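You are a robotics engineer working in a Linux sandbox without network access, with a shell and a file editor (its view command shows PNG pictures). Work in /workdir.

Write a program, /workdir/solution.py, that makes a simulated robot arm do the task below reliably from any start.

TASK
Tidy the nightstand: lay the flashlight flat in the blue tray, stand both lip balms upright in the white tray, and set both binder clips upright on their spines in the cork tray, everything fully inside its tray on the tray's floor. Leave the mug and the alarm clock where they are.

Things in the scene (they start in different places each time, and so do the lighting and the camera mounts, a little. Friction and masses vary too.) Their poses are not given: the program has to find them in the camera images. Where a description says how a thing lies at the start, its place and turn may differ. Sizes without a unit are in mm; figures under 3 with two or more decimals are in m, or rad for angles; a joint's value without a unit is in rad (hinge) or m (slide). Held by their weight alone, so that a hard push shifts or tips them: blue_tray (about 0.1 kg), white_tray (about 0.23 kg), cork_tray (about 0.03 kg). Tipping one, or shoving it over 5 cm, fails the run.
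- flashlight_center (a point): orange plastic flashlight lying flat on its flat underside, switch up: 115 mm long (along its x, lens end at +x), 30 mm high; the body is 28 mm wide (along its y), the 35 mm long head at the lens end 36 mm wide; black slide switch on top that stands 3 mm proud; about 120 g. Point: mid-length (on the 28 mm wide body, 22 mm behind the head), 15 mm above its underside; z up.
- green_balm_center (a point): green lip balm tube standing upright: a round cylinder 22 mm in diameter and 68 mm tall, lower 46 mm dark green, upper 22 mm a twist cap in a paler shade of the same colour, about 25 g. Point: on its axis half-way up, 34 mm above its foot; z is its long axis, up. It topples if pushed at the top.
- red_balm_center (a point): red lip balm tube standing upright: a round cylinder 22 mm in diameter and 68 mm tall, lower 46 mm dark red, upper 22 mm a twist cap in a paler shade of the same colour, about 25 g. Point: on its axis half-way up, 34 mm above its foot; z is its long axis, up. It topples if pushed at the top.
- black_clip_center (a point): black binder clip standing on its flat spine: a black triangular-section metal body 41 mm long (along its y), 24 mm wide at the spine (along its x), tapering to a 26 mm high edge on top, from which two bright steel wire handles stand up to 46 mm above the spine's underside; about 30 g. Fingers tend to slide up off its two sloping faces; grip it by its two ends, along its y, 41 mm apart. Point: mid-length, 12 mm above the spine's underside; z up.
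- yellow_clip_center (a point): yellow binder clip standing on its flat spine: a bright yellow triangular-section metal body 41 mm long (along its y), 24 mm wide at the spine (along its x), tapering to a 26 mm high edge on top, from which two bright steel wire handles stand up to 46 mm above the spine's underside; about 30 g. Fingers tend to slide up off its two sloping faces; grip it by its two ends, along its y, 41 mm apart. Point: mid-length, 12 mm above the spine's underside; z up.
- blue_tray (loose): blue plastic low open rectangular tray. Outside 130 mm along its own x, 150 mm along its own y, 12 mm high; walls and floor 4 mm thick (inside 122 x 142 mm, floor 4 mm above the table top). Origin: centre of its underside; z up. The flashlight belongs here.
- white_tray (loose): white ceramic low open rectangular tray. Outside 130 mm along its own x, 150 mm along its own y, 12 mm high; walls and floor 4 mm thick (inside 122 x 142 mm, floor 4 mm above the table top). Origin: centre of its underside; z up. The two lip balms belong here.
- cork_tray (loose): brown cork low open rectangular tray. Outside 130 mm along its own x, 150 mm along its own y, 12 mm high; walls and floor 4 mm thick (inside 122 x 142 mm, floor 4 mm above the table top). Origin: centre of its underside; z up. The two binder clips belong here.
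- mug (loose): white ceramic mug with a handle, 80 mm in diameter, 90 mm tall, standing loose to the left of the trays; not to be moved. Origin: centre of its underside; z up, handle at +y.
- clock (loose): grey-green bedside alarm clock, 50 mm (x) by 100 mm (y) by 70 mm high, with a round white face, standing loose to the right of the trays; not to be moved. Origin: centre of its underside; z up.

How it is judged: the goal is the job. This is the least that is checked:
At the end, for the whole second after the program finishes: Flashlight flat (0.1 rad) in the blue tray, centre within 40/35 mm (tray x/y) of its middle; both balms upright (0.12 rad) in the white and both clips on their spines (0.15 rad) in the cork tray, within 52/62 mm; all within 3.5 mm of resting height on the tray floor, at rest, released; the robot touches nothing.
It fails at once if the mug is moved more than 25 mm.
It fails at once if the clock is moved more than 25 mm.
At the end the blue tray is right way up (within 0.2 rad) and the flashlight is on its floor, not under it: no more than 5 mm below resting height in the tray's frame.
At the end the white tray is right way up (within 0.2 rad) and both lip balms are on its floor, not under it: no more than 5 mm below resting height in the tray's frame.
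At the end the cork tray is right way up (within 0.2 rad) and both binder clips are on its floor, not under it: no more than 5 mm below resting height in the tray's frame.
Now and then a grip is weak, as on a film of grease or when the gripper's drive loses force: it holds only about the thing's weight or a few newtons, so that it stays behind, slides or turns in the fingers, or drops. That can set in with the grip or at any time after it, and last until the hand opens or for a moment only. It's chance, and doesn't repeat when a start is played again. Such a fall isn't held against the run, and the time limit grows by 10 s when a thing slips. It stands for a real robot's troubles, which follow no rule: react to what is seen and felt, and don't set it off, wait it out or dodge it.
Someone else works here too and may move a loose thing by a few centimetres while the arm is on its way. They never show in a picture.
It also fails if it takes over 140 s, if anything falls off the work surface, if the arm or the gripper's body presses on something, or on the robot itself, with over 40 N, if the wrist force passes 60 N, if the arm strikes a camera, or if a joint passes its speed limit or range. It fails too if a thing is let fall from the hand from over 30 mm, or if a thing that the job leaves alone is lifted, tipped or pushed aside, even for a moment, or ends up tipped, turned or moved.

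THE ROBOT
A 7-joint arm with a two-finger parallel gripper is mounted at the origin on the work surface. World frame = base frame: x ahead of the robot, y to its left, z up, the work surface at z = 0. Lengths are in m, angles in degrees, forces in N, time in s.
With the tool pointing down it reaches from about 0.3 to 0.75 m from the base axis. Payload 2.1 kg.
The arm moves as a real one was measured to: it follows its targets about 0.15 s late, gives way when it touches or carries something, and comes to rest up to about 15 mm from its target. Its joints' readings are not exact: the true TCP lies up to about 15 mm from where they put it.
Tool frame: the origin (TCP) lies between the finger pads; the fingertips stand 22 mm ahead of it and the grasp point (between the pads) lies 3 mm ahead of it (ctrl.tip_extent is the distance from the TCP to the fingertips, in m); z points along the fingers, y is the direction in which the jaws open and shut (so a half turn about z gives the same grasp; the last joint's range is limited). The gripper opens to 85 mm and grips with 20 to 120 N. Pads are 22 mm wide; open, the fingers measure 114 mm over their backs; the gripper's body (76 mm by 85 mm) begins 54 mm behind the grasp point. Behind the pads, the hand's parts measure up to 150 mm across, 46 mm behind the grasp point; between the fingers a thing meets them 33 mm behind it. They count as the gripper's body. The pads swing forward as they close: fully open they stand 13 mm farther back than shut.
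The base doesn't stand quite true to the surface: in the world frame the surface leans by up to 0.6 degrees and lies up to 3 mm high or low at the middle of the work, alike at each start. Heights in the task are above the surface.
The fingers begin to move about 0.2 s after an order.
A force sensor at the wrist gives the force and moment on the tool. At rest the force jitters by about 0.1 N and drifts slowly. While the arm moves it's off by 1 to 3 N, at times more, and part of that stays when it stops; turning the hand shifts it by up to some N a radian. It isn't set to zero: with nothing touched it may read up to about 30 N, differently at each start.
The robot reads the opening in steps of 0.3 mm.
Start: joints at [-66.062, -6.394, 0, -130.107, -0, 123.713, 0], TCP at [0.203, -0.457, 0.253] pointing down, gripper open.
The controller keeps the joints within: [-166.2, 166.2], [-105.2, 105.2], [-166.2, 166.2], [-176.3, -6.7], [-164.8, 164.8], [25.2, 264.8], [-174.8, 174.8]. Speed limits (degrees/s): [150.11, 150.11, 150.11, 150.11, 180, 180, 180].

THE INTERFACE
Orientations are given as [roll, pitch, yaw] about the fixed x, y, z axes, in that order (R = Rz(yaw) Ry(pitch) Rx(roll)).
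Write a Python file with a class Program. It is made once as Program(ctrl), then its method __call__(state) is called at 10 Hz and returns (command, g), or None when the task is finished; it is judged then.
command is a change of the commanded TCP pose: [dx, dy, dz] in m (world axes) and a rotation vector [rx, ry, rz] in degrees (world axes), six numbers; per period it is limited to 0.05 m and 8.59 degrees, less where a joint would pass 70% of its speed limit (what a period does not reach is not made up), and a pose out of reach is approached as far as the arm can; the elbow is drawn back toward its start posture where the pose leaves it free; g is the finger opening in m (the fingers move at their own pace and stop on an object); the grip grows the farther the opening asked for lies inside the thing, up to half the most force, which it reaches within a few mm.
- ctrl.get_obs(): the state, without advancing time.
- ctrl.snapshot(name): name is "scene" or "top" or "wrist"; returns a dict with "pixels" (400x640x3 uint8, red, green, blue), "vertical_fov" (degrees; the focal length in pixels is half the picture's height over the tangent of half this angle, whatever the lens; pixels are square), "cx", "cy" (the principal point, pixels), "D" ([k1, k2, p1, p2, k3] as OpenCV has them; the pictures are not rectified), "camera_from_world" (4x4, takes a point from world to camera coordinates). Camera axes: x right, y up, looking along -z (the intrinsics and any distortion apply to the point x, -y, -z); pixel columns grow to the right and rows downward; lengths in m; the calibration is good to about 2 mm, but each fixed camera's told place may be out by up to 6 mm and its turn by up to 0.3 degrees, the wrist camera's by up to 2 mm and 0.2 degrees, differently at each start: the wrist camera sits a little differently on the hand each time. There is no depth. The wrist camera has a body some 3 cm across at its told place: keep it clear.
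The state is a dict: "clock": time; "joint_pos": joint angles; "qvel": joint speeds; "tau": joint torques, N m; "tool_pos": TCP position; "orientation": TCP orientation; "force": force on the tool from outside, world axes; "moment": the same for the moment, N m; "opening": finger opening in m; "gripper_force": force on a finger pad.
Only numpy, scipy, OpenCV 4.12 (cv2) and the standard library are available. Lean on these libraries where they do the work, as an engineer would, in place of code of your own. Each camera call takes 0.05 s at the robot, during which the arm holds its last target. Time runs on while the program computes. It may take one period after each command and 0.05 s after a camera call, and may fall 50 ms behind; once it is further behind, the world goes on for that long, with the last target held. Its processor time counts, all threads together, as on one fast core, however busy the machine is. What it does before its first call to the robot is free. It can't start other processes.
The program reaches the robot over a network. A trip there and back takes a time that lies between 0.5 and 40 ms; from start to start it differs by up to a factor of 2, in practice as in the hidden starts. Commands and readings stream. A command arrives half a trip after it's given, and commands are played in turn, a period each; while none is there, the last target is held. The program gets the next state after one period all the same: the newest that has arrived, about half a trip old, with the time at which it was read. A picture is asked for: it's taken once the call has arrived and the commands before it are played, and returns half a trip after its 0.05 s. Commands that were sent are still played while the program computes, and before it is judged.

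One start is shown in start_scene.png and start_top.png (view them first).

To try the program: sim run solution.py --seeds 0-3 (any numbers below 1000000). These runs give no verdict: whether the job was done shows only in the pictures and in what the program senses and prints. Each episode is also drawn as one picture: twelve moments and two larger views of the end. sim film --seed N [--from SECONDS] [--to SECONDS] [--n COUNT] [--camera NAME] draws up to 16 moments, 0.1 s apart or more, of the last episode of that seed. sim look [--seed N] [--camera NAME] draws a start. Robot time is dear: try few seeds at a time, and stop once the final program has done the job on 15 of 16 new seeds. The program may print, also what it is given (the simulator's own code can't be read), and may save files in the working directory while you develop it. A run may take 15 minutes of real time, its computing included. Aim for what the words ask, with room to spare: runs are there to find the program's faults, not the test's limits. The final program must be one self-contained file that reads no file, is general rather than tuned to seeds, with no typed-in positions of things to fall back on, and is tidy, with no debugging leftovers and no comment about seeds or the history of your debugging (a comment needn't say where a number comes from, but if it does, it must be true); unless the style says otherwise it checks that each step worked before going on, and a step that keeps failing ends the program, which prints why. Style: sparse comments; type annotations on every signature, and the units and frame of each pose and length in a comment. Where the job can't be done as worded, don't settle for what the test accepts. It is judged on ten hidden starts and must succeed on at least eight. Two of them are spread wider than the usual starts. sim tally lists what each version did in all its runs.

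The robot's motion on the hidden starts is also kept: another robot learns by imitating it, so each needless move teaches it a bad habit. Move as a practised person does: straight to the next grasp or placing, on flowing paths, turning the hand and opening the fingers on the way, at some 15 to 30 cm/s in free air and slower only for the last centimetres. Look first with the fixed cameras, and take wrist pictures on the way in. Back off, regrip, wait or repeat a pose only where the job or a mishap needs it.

View /workdir/start_scene.png

View /workdir/start_top.png

```bash
cd /workdir; ls -la; sim --help; sim run --help; sim look --help; sim film --help; nproc; python3 -V
```

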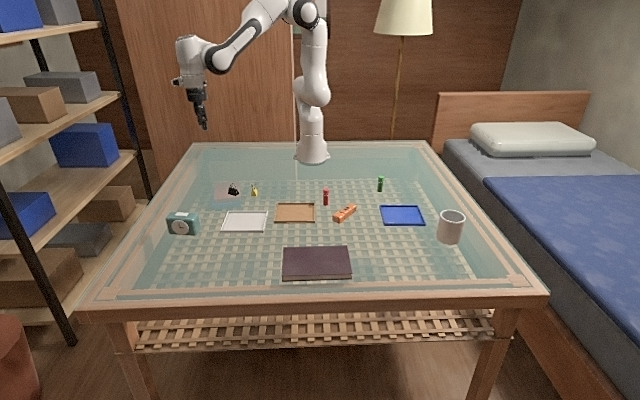

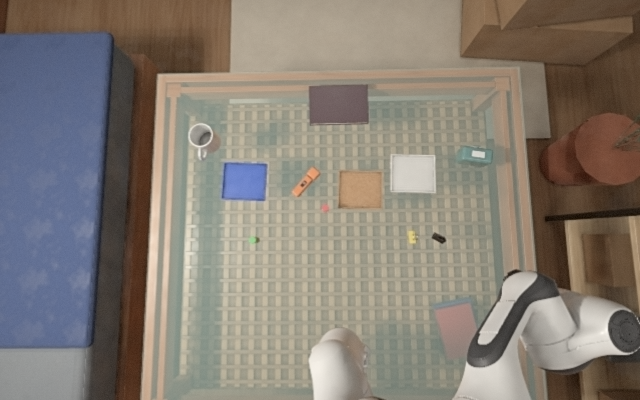

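```text
total 724
drwxr-xr-x  3 agent agent   4096 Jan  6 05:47 .
drwxr-xr-x 23 root  root    4096 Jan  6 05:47 ..
drwxr-xr-x  2 agent agent   4096 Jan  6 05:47 pics
-rw-r--r--  1 agent agent 407585 Jan  1  1970 start_scene.png
-rw-r--r--  1 agent agent 317663 Jan  1  1970 start_top.png
usage: sim [-h] {run,look,film,tally} ...

positional arguments:
  {run,look,film,tally}

options:
  -h, --help            show this help message and exit
usage: sim run [-h] [--seeds SEEDS] [--film] program

positional arguments:
  program

options:
  -h, --help     show this help message and exit
  --seeds SEEDS
  --film
usage: sim look [-h] [--seed SEED] [--camera CAMERA]

options:
  -h, --help       show this help message and exit
  --seed SEED
  --camera CAMERA
usage: sim film [-h] [--seed SEED] [--from START] [--to STOP] [--n N]
                [--camera CAMERA]

options:
  -h, --help       show this help message and exit
  --seed SEED
  --from START
  --to STOP
  --n N
  --camera CAMERA
4
Python 3.13.15
```

```bash
cd /workdir; ls pics; sim tally; for s in 1 2 3; do sim look --seed $s --camera top; done; sim look --seed 1 --camera wrist; sim look --seed 1; ls -la . pics
```

```text
no runs yet
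picture: /workdir/pics/look_1.png
picture: /workdir/pics/look_2.png
picture: /workdir/pics/look_3.png
picture: /workdir/pics/look_4.png
picture: /workdir/pics/look_5.png
.:
total 724
drwxr-xr-x  3 agent agent   4096 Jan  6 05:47 .
drwxr-xr-x 23 root  root    4096 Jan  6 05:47 ..
drwxr-xr-x  2 agent agent   4096 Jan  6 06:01 pics
-rw-r--r--  1 agent agent 407585 Jan  1  1970 start_scene.png
-rw-r--r--  1 agent agent 317663 Jan  1  1970 start_top.png

pics:
total 1720
drwxr-xr-x 2 agent agent   4096 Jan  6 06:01 .
drwxr-xr-x 3 agent agent   4096 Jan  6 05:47 ..
-rw-r--r-- 1 agent agent 321163 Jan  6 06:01 look_1.png
-rw-r--r-- 1 agent agent 328150 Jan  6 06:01 look_2.png
-rw-r--r-- 1 agent agent 321153 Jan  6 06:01 look_3.png
-rw-r--r-- 1 agent agent 379854 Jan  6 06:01 look_4.png
-rw-r--r-- 1 agent agent 392484 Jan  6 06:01 look_5.png
```

```bash
cd /workdir; python3 -c "
import cv2,numpy as np
a=[cv2.imread(f'pics/look_{i}.png') for i in range(1,6)]
print([x.shape for x in a])
cv2.imwrite('m.png',np.vstack([np.hstack(a[:2]),np.hstack(a[2:4]),np.hstack([a[4],a[4]*0])]))"
```

View /workdir/m.png

```text
[(400, 640, 3), (400, 640, 3), (400, 640, 3), (400, 640, 3), (400, 640, 3)]
```

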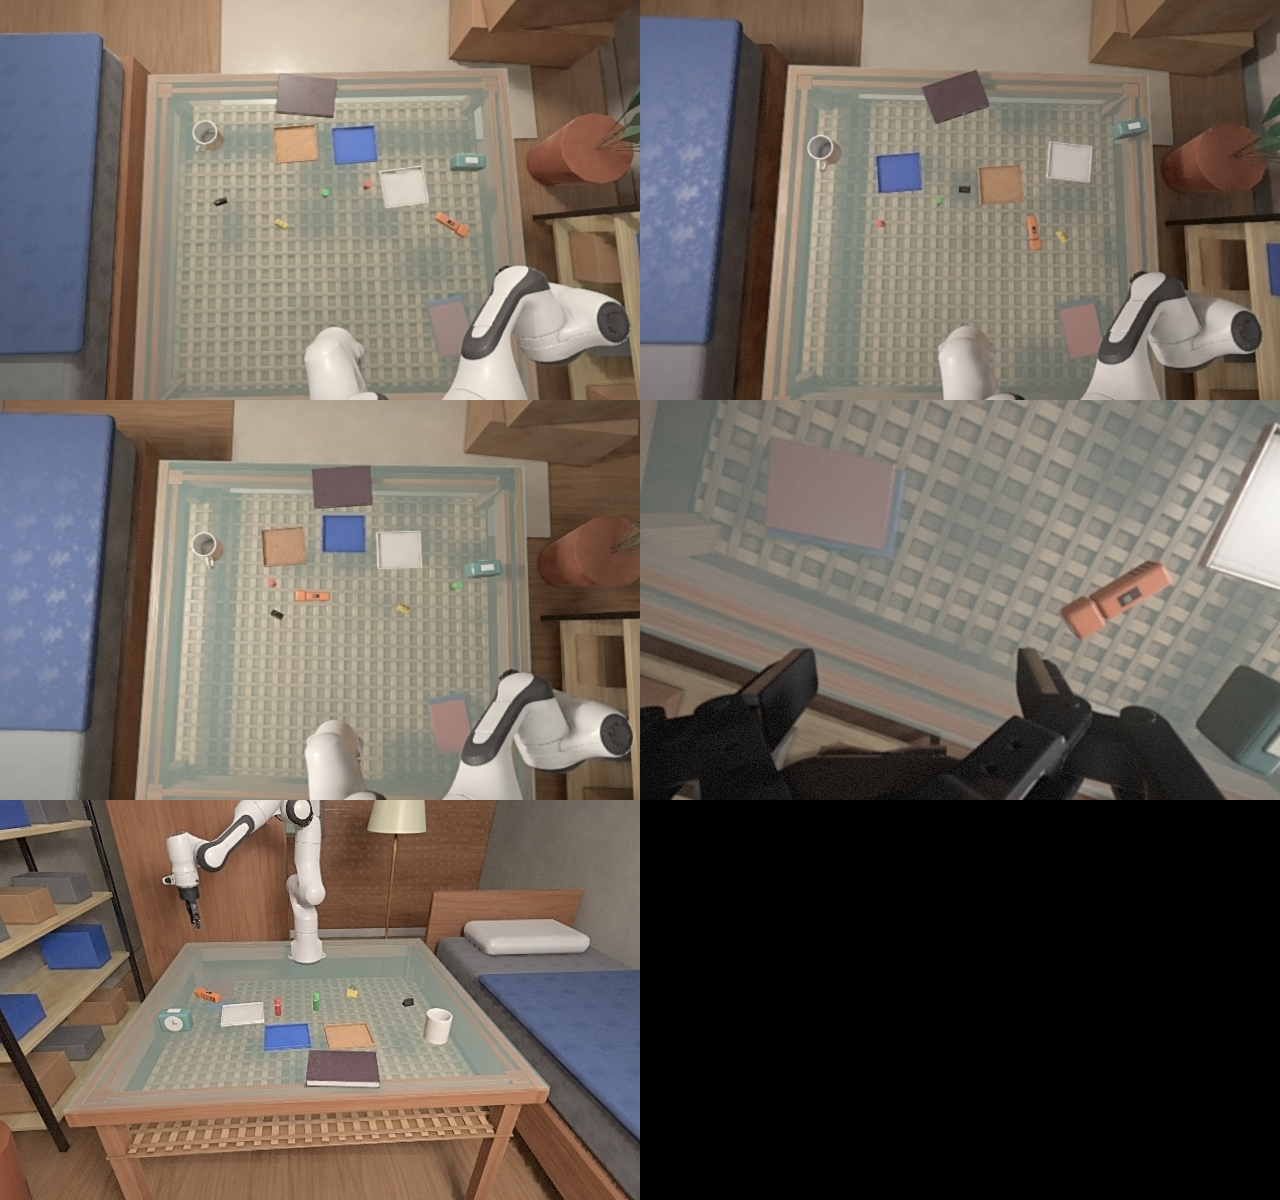

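```bash
cd /workdir; mkdir -p data; cat > probe0.py <<'E'
import pickle, numpy as np, os, time
class Program:
    def __init__(s, ctrl):
        s.c=ctrl
    def __call__(s, st):
        d={n:s.c.snapshot(n) for n in ("top","scene","wrist")}
        d['state']=st
        k=len([f for f in os.listdir('/workdir/data') if f.startswith('start')])
        pickle.dump(d,open(f'/workdir/data/start_{int(abs(st["force"][0])*1e6)}.pkl','wb'))
        np.set_printoptions(precision=4,suppress=True)
        print(st, s.c.tip_extent,[a for a in dir(s.c) if a[0]!='_'])
        for n in ("top","scene","wrist"):
            print(n,{k:v for k,v in d[n].items() if k not in('pixels','camera_from_world')}); print(np.linalg.inv(d[n]['camera_from_world']))
        return None
E
time sim run probe0.py --seeds 0-1; ls data pics
```

```text
seed 0: ran (1.57 s)
  peaks (forces smoothed over 0.04 s; joint_speed as a share of its limit): {'wrist_N': 0.04, 'joint_speed': 0.0}
  printed:
    {'clock': 0.0, 'joint_pos': array([ -66.0622,   -6.0811,    0.0003, -130.0672,   -0.    ,  123.7212,
              0.0003]), 'qvel': array([-0.0528,  0.0022, -0.0477,  0.0042,  0.0166,  0.0599,  0.0542]), 'tau': array([ -0.0138, -28.3427,  -0.0588,  23.4667,   0.6557,   2.5438,
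            -0.0428]), 'tool_pos': array([ 0.2028, -0.4569,  0.2509]), 'orientation': array([180.    ,   0.265 , -66.0622]), 'force': array([ 2.5691,  4.8361, -8.0939]), 'moment': array([ 0.1461, -0.0073,  0.0401]), 'gripper_force': 0.0, 'opening': 0.085428} 0.022 ['PlanningError', 'get_obs', 'snapshot', 'tip_extent']
    top {'vertical_fov': 58.936474748192346, 'cx': 321.1960386072335, 'cy': 191.63540491721585, 'D': array([0.0044, 0.    , 0.    , 0.    , 0.    ])}
    [[-0.0074  0.9923 -0.124   0.3697]
     [-0.9999 -0.0059  0.0117  0.0404]
     [ 0.0109  0.1241  0.9922  1.1865]
     [ 0.      0.      0.      1.    ]]
    scene {'vertical_fov': 57.846179364779964, 'cx': 323.7201436895367, 'cy': 197.65671894791134, 'D': array([0.0269, 0.    , 0.    , 0.    , 0.    ])}
    [[ 0.047  -0.5113  0.8581  1.6734]
     [ 0.9989  0.0261 -0.0392 -0.0099]
     [-0.0024  0.859   0.5119  0.7511]
     [ 0.      0.      0.      1.    ]]
    wrist {'vertical_fov': 62.14422649471922, 'cx': 321.3210495442592, 'cy': 194.68443415874162, 'D': array([0.0078, 0.    , 0.    , 0.    , 0.    ])}
    [[ 0.9141 -0.3915 -0.1056  0.1925]
     [ 0.4055  0.8826  0.238  -0.3887]
     [-0.     -0.2604  0.9655  0.3715]
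     [ 0.      0.      0.      1.    ]]
seed 1: ran (1.54 s)
  peaks (forces smoothed over 0.04 s; joint_speed as a share of its limit): {'wrist_N': 0.04, 'joint_speed': 0.0}
  printed:
    {'clock': 0.0, 'joint_pos': array([ -66.062 ,   -6.0809,    0.    , -130.0674,    0.    ,  123.7217,
             -0.0001]), 'qvel': array([-0.0449,  0.0222,  0.055 ,  0.0507,  0.0234,  0.019 ,  0.0696]), 'tau': array([ -0.0066, -28.2898,  -0.0334,  23.5297,   0.7029,   2.5641,
            -0.0436]), 'tool_pos': array([ 0.2028, -0.4569,  0.2509]), 'orientation': array([-180.    ,    0.2648,  -66.0619]), 'force': array([ 0.6921, -4.6829, -2.0891]), 'moment': array([ 0.0125, -0.0075,  0.0042]), 'gripper_force': 0.0, 'opening': 0.085428} 0.022 ['PlanningError', 'get_obs', 'snapshot', 'tip_extent']
    top {'vertical_fov': 58.936474748192346, 'cx': 321.1960386072335, 'cy': 191.63540491721585, 'D': array([0.0044, 0.    , 0.    , 0.    , 0.    ])}
    [[-0.02    0.9909 -0.1331  0.3522]
     [-0.9998 -0.0191  0.0082  0.0511]
     [ 0.0055  0.1333  0.9911  1.2074]
     [ 0.      0.      0.      1.    ]]
    scene {'vertical_fov': 57.846179364779964, 'cx': 323.7201436895367, 'cy': 197.65671894791134, 'D': array([0.0269, 0.    , 0.    , 0.    , 0.    ])}
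    [[ 0.0702 -0.4939  0.8667  1.6763]
     [ 0.9975  0.0348 -0.0609 -0.0317]
     [-0.0001  0.8688  0.4951  0.7129]
     [ 0.      0.      0.      1.    ]]
    wrist {'vertical_fov': 62.14422649471922, 'cx': 321.3210495442592, 'cy': 194.68443415874162, 'D': array([0.0078, 0.    , 0.    , 0.    , 0.    ])}
    [[ 0.9141 -0.3915 -0.1056  0.1925]
     [ 0.4055  0.8826  0.238  -0.3887]
     [-0.     -0.2604  0.9655  0.3715]
     [ 0.      0.      0.      1.    ]]
2 run
data:
start_2569102.pkl
start_692061.pkl

pics:
look_1.png
look_2.png
look_3.png
look_4.png
look_5.png

real	0m3.699s
user	0m0.023s
sys	0m0.009s
```

```bash
cd /workdir; rm data/*; cat > probe0.py <<'E'
import pickle
class Program:
    def __init__(s, ctrl):
        s.c=ctrl
    def __call__(s, st):
        d={n:s.c.snapshot(n) for n in ("top","scene","wrist")}
        d['state']=st
        f=f'/workdir/data/tmp_{int(abs(st["force"][0])*1e6)}.pkl'
        pickle.dump(d,open(f,'wb')); print(f)
E
sim run probe0.py --seeds 0-15 > o.txt; python3 - <<'E'
import re,os,pickle,cv2,numpy as np
t=open('o.txt').read()
for s,f in zip(re.findall(r'seed (\d+):',t),re.findall(r'(/workdir/data/tmp\S+)',t)): os.rename(f,f'data/start_{s}.pkl')
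ims=[pickle.load(open(f'data/start_{s}.pkl','rb'))['top']['pixels'][50:290,140:540,::-1] for s in range(16)]
cv2.imwrite('m.png',np.vstack([np.hstack(ims[i:i+4]) for i in range(0,16,4)]))
ims=[pickle.load(open(f'data/start_{s}.pkl','rb'))['scene']['pixels'][120:310,120:520,::-1] for s in range(16)]
cv2.imwrite('m2.png',np.vstack([np.hstack(ims[i:i+4]) for i in range(0,16,4)]))
E
```

View /workdir/m.png

View /workdir/m2.png

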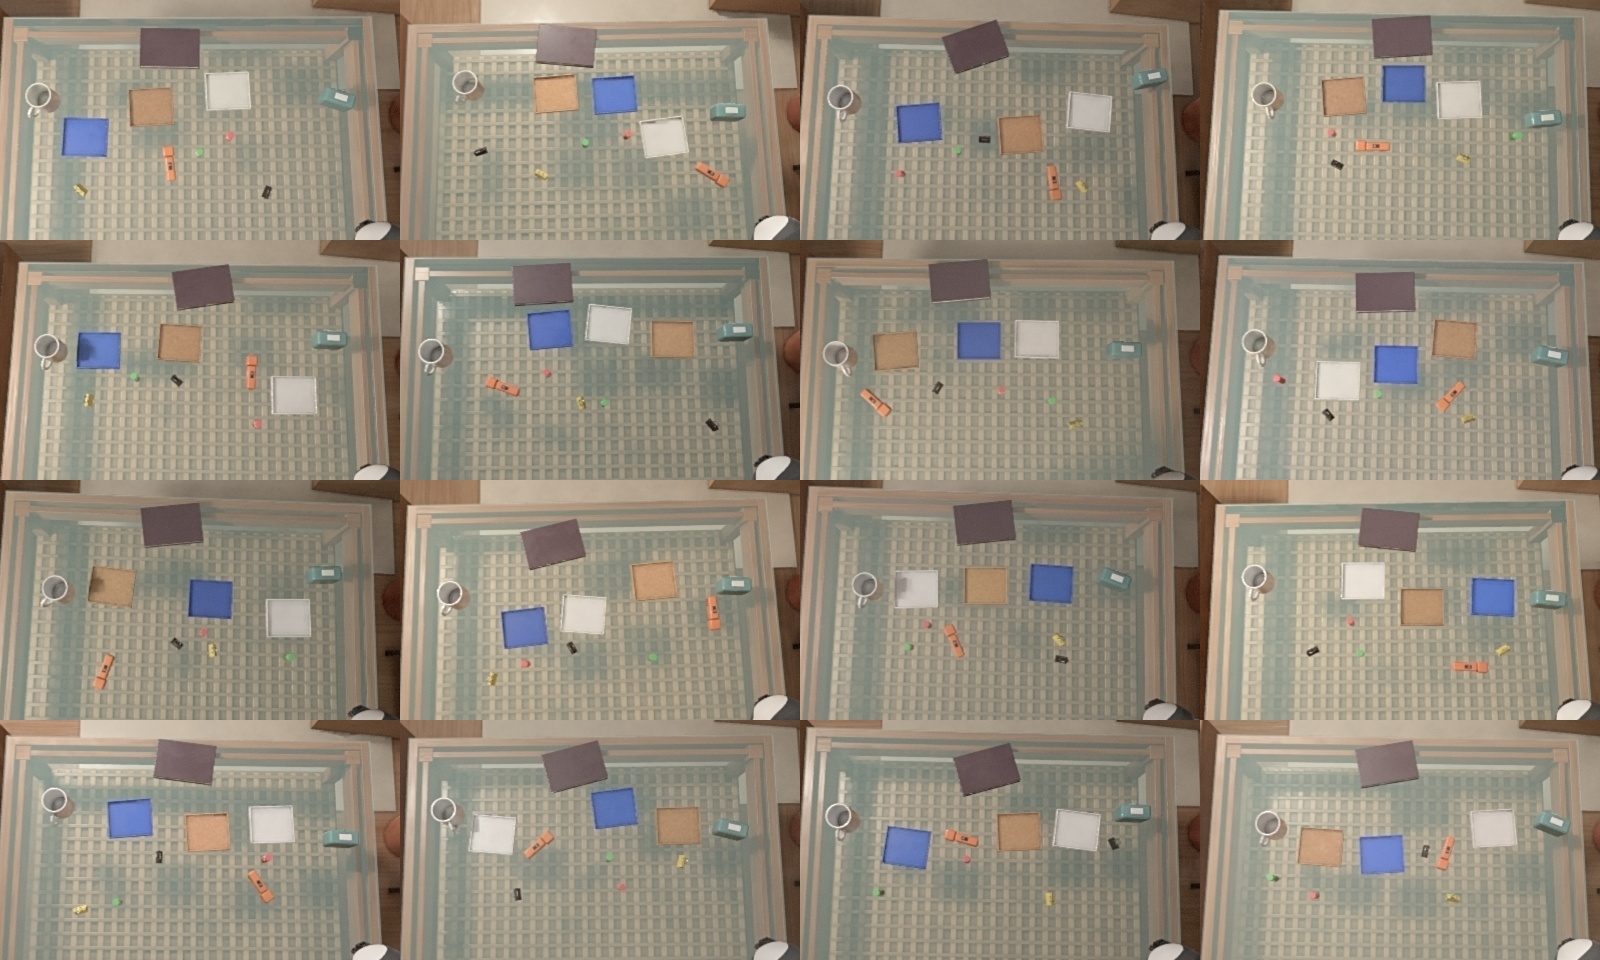

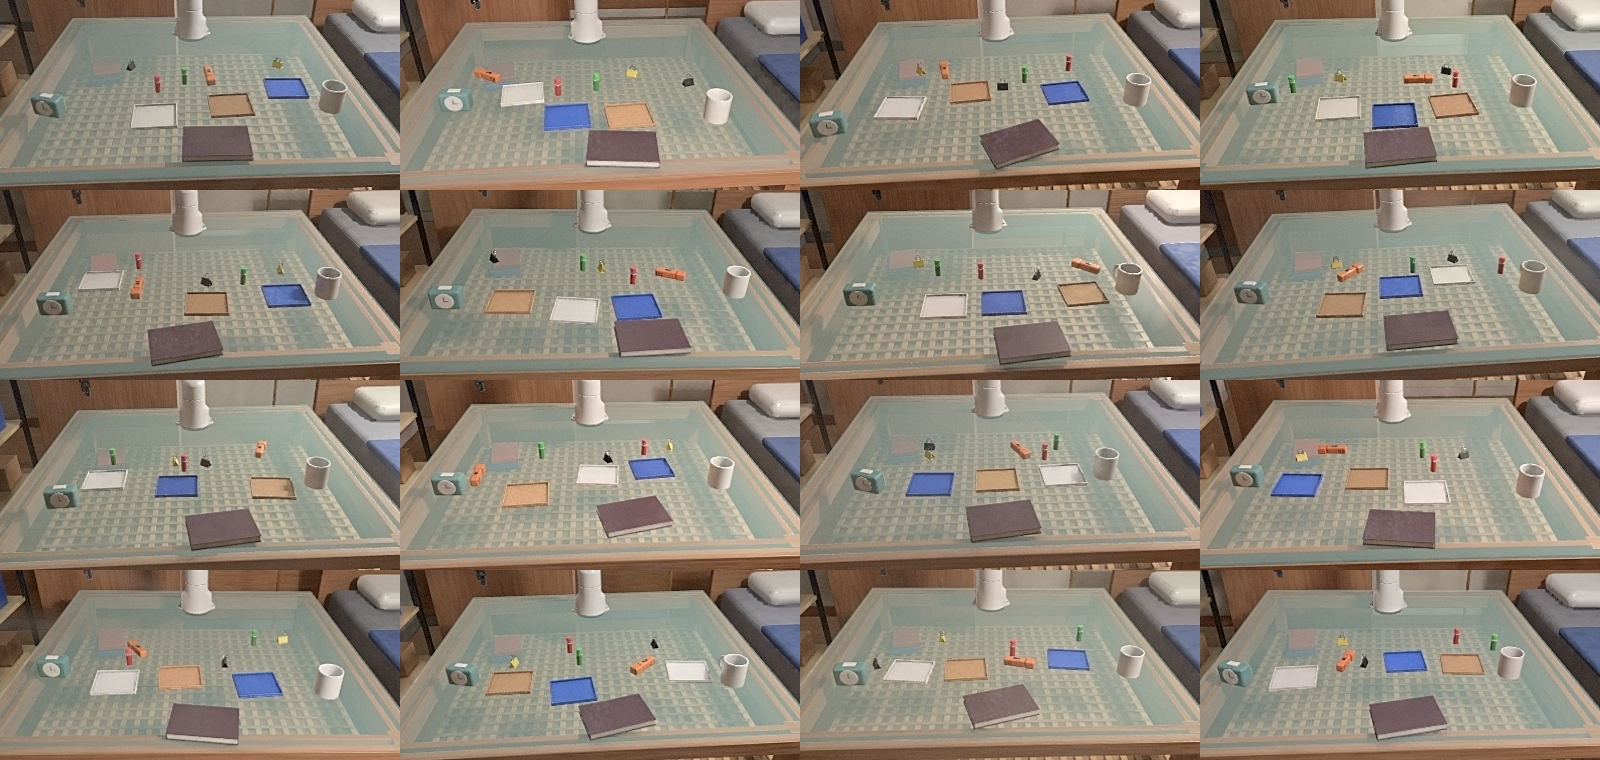

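```bash
cd /workdir; python3 - <<'E'
import pickle,cv2,numpy as np
rows=[]
for s in (1,6,8):
    im=pickle.load(open(f'data/start_{s}.pkl','rb'))['top']['pixels'][100:260,160:500]
    h=cv2.cvtColor(im,cv2.COLOR_RGB2HSV); h2=h.copy(); h2[...,2]=255; h2[...,1]=np.clip(h[...,1]*2.0,0,255)
    rows.append(np.hstack([im[...,::-1],cv2.cvtColor(h2,cv2.COLOR_HSV2BGR)]))
cv2.imwrite('m.png',cv2.resize(np.vstack(rows),None,fx=2.5,fy=2.5,interpolation=cv2.INTER_NEAREST))
P={1:dict(cork=(556,95),blue=(615,95),white=(663,137),red=(627,134),green=(585,142),yel=(541,174),blk=(478,152),fl=(722,181),clock=(717,110),mug=(455,80),bg=(560,200)),
6:dict(cork=(895,350),blue=(978,340),white=(1037,340),red=(1000,390),green=(1052,400),yel=(1074,424),blk=(937,389),fl=(885,410),clock=(1117,348),bg=(960,440)),
8:dict(cork=(115,587),corksh=(97,584),blue=(210,598),white=(288,618),red=(203,632),green=(290,657),yel=(212,648),blk=(175,642),fl=(100,682),clock=(317,574),bg=(160,690))}
for s,p in P.items():
    im=pickle.load(open(f'data/start_{s}.pkl','rb'))['top']['pixels'];h=cv2.cvtColor(im,cv2.COLOR_RGB2HSV)
    for k,(u,v) in p.items(): print(s,k,im[v%240+50,u%400+140],h[v%240+50,u%400+140])
E
```

View /workdir/m.png

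```text
1 cork [214 168 127] [ 14 104 214]
1 blue [107 133 202] [112 120 202]
1 white [221 213 199] [ 19  25 221]
1 red [221 137 131] [  2 104 221]
1 green [142 199 137] [ 58  79 199]
1 yel [207 190 125] [ 24 101 207]
1 blk [110 102  93] [ 16  39 110]
1 fl [211 133  95] [ 10 140 211]
1 clock [136 164 155] [ 80  44 164]
1 mug [153 148 135] [ 22  30 153]
1 bg [167 159 138] [ 22  44 167]
6 cork [169 137 105] [ 15  97 169]
6 blue [ 88 103 156] [113 111 156]
6 white [193 183 173] [ 15  26 193]
6 red [187 116 109] [  3 106 187]
6 green [124 168 115] [ 55  80 168]
6 yel [154 138  91] [ 22 104 154]
6 blk [109  99  88] [ 16  49 109]
6 fl [225 153 114] [ 11 126 225]
6 clock [109 130 123] [ 80  41 130]
6 bg [162 155 138] [ 21  38 162]
8 cork [183 149 115] [ 15  95 183]
8 corksh [117  92  67] [ 15 109 117]
8 blue [ 75  93 147] [113 125 147]
8 white [191 185 177] [ 17  19 191]
8 red [191 112 108] [  1 111 191]
8 green [113 161 105] [ 56  89 161]
8 yel [163 146  91] [ 23 113 163]
8 blk [69 61 53] [15 59 69]
8 fl [222 147 107] [ 10 132 222]
8 clock [104 129 122] [ 82  49 129]
8 bg [149 141 122] [ 21  46 149]
```

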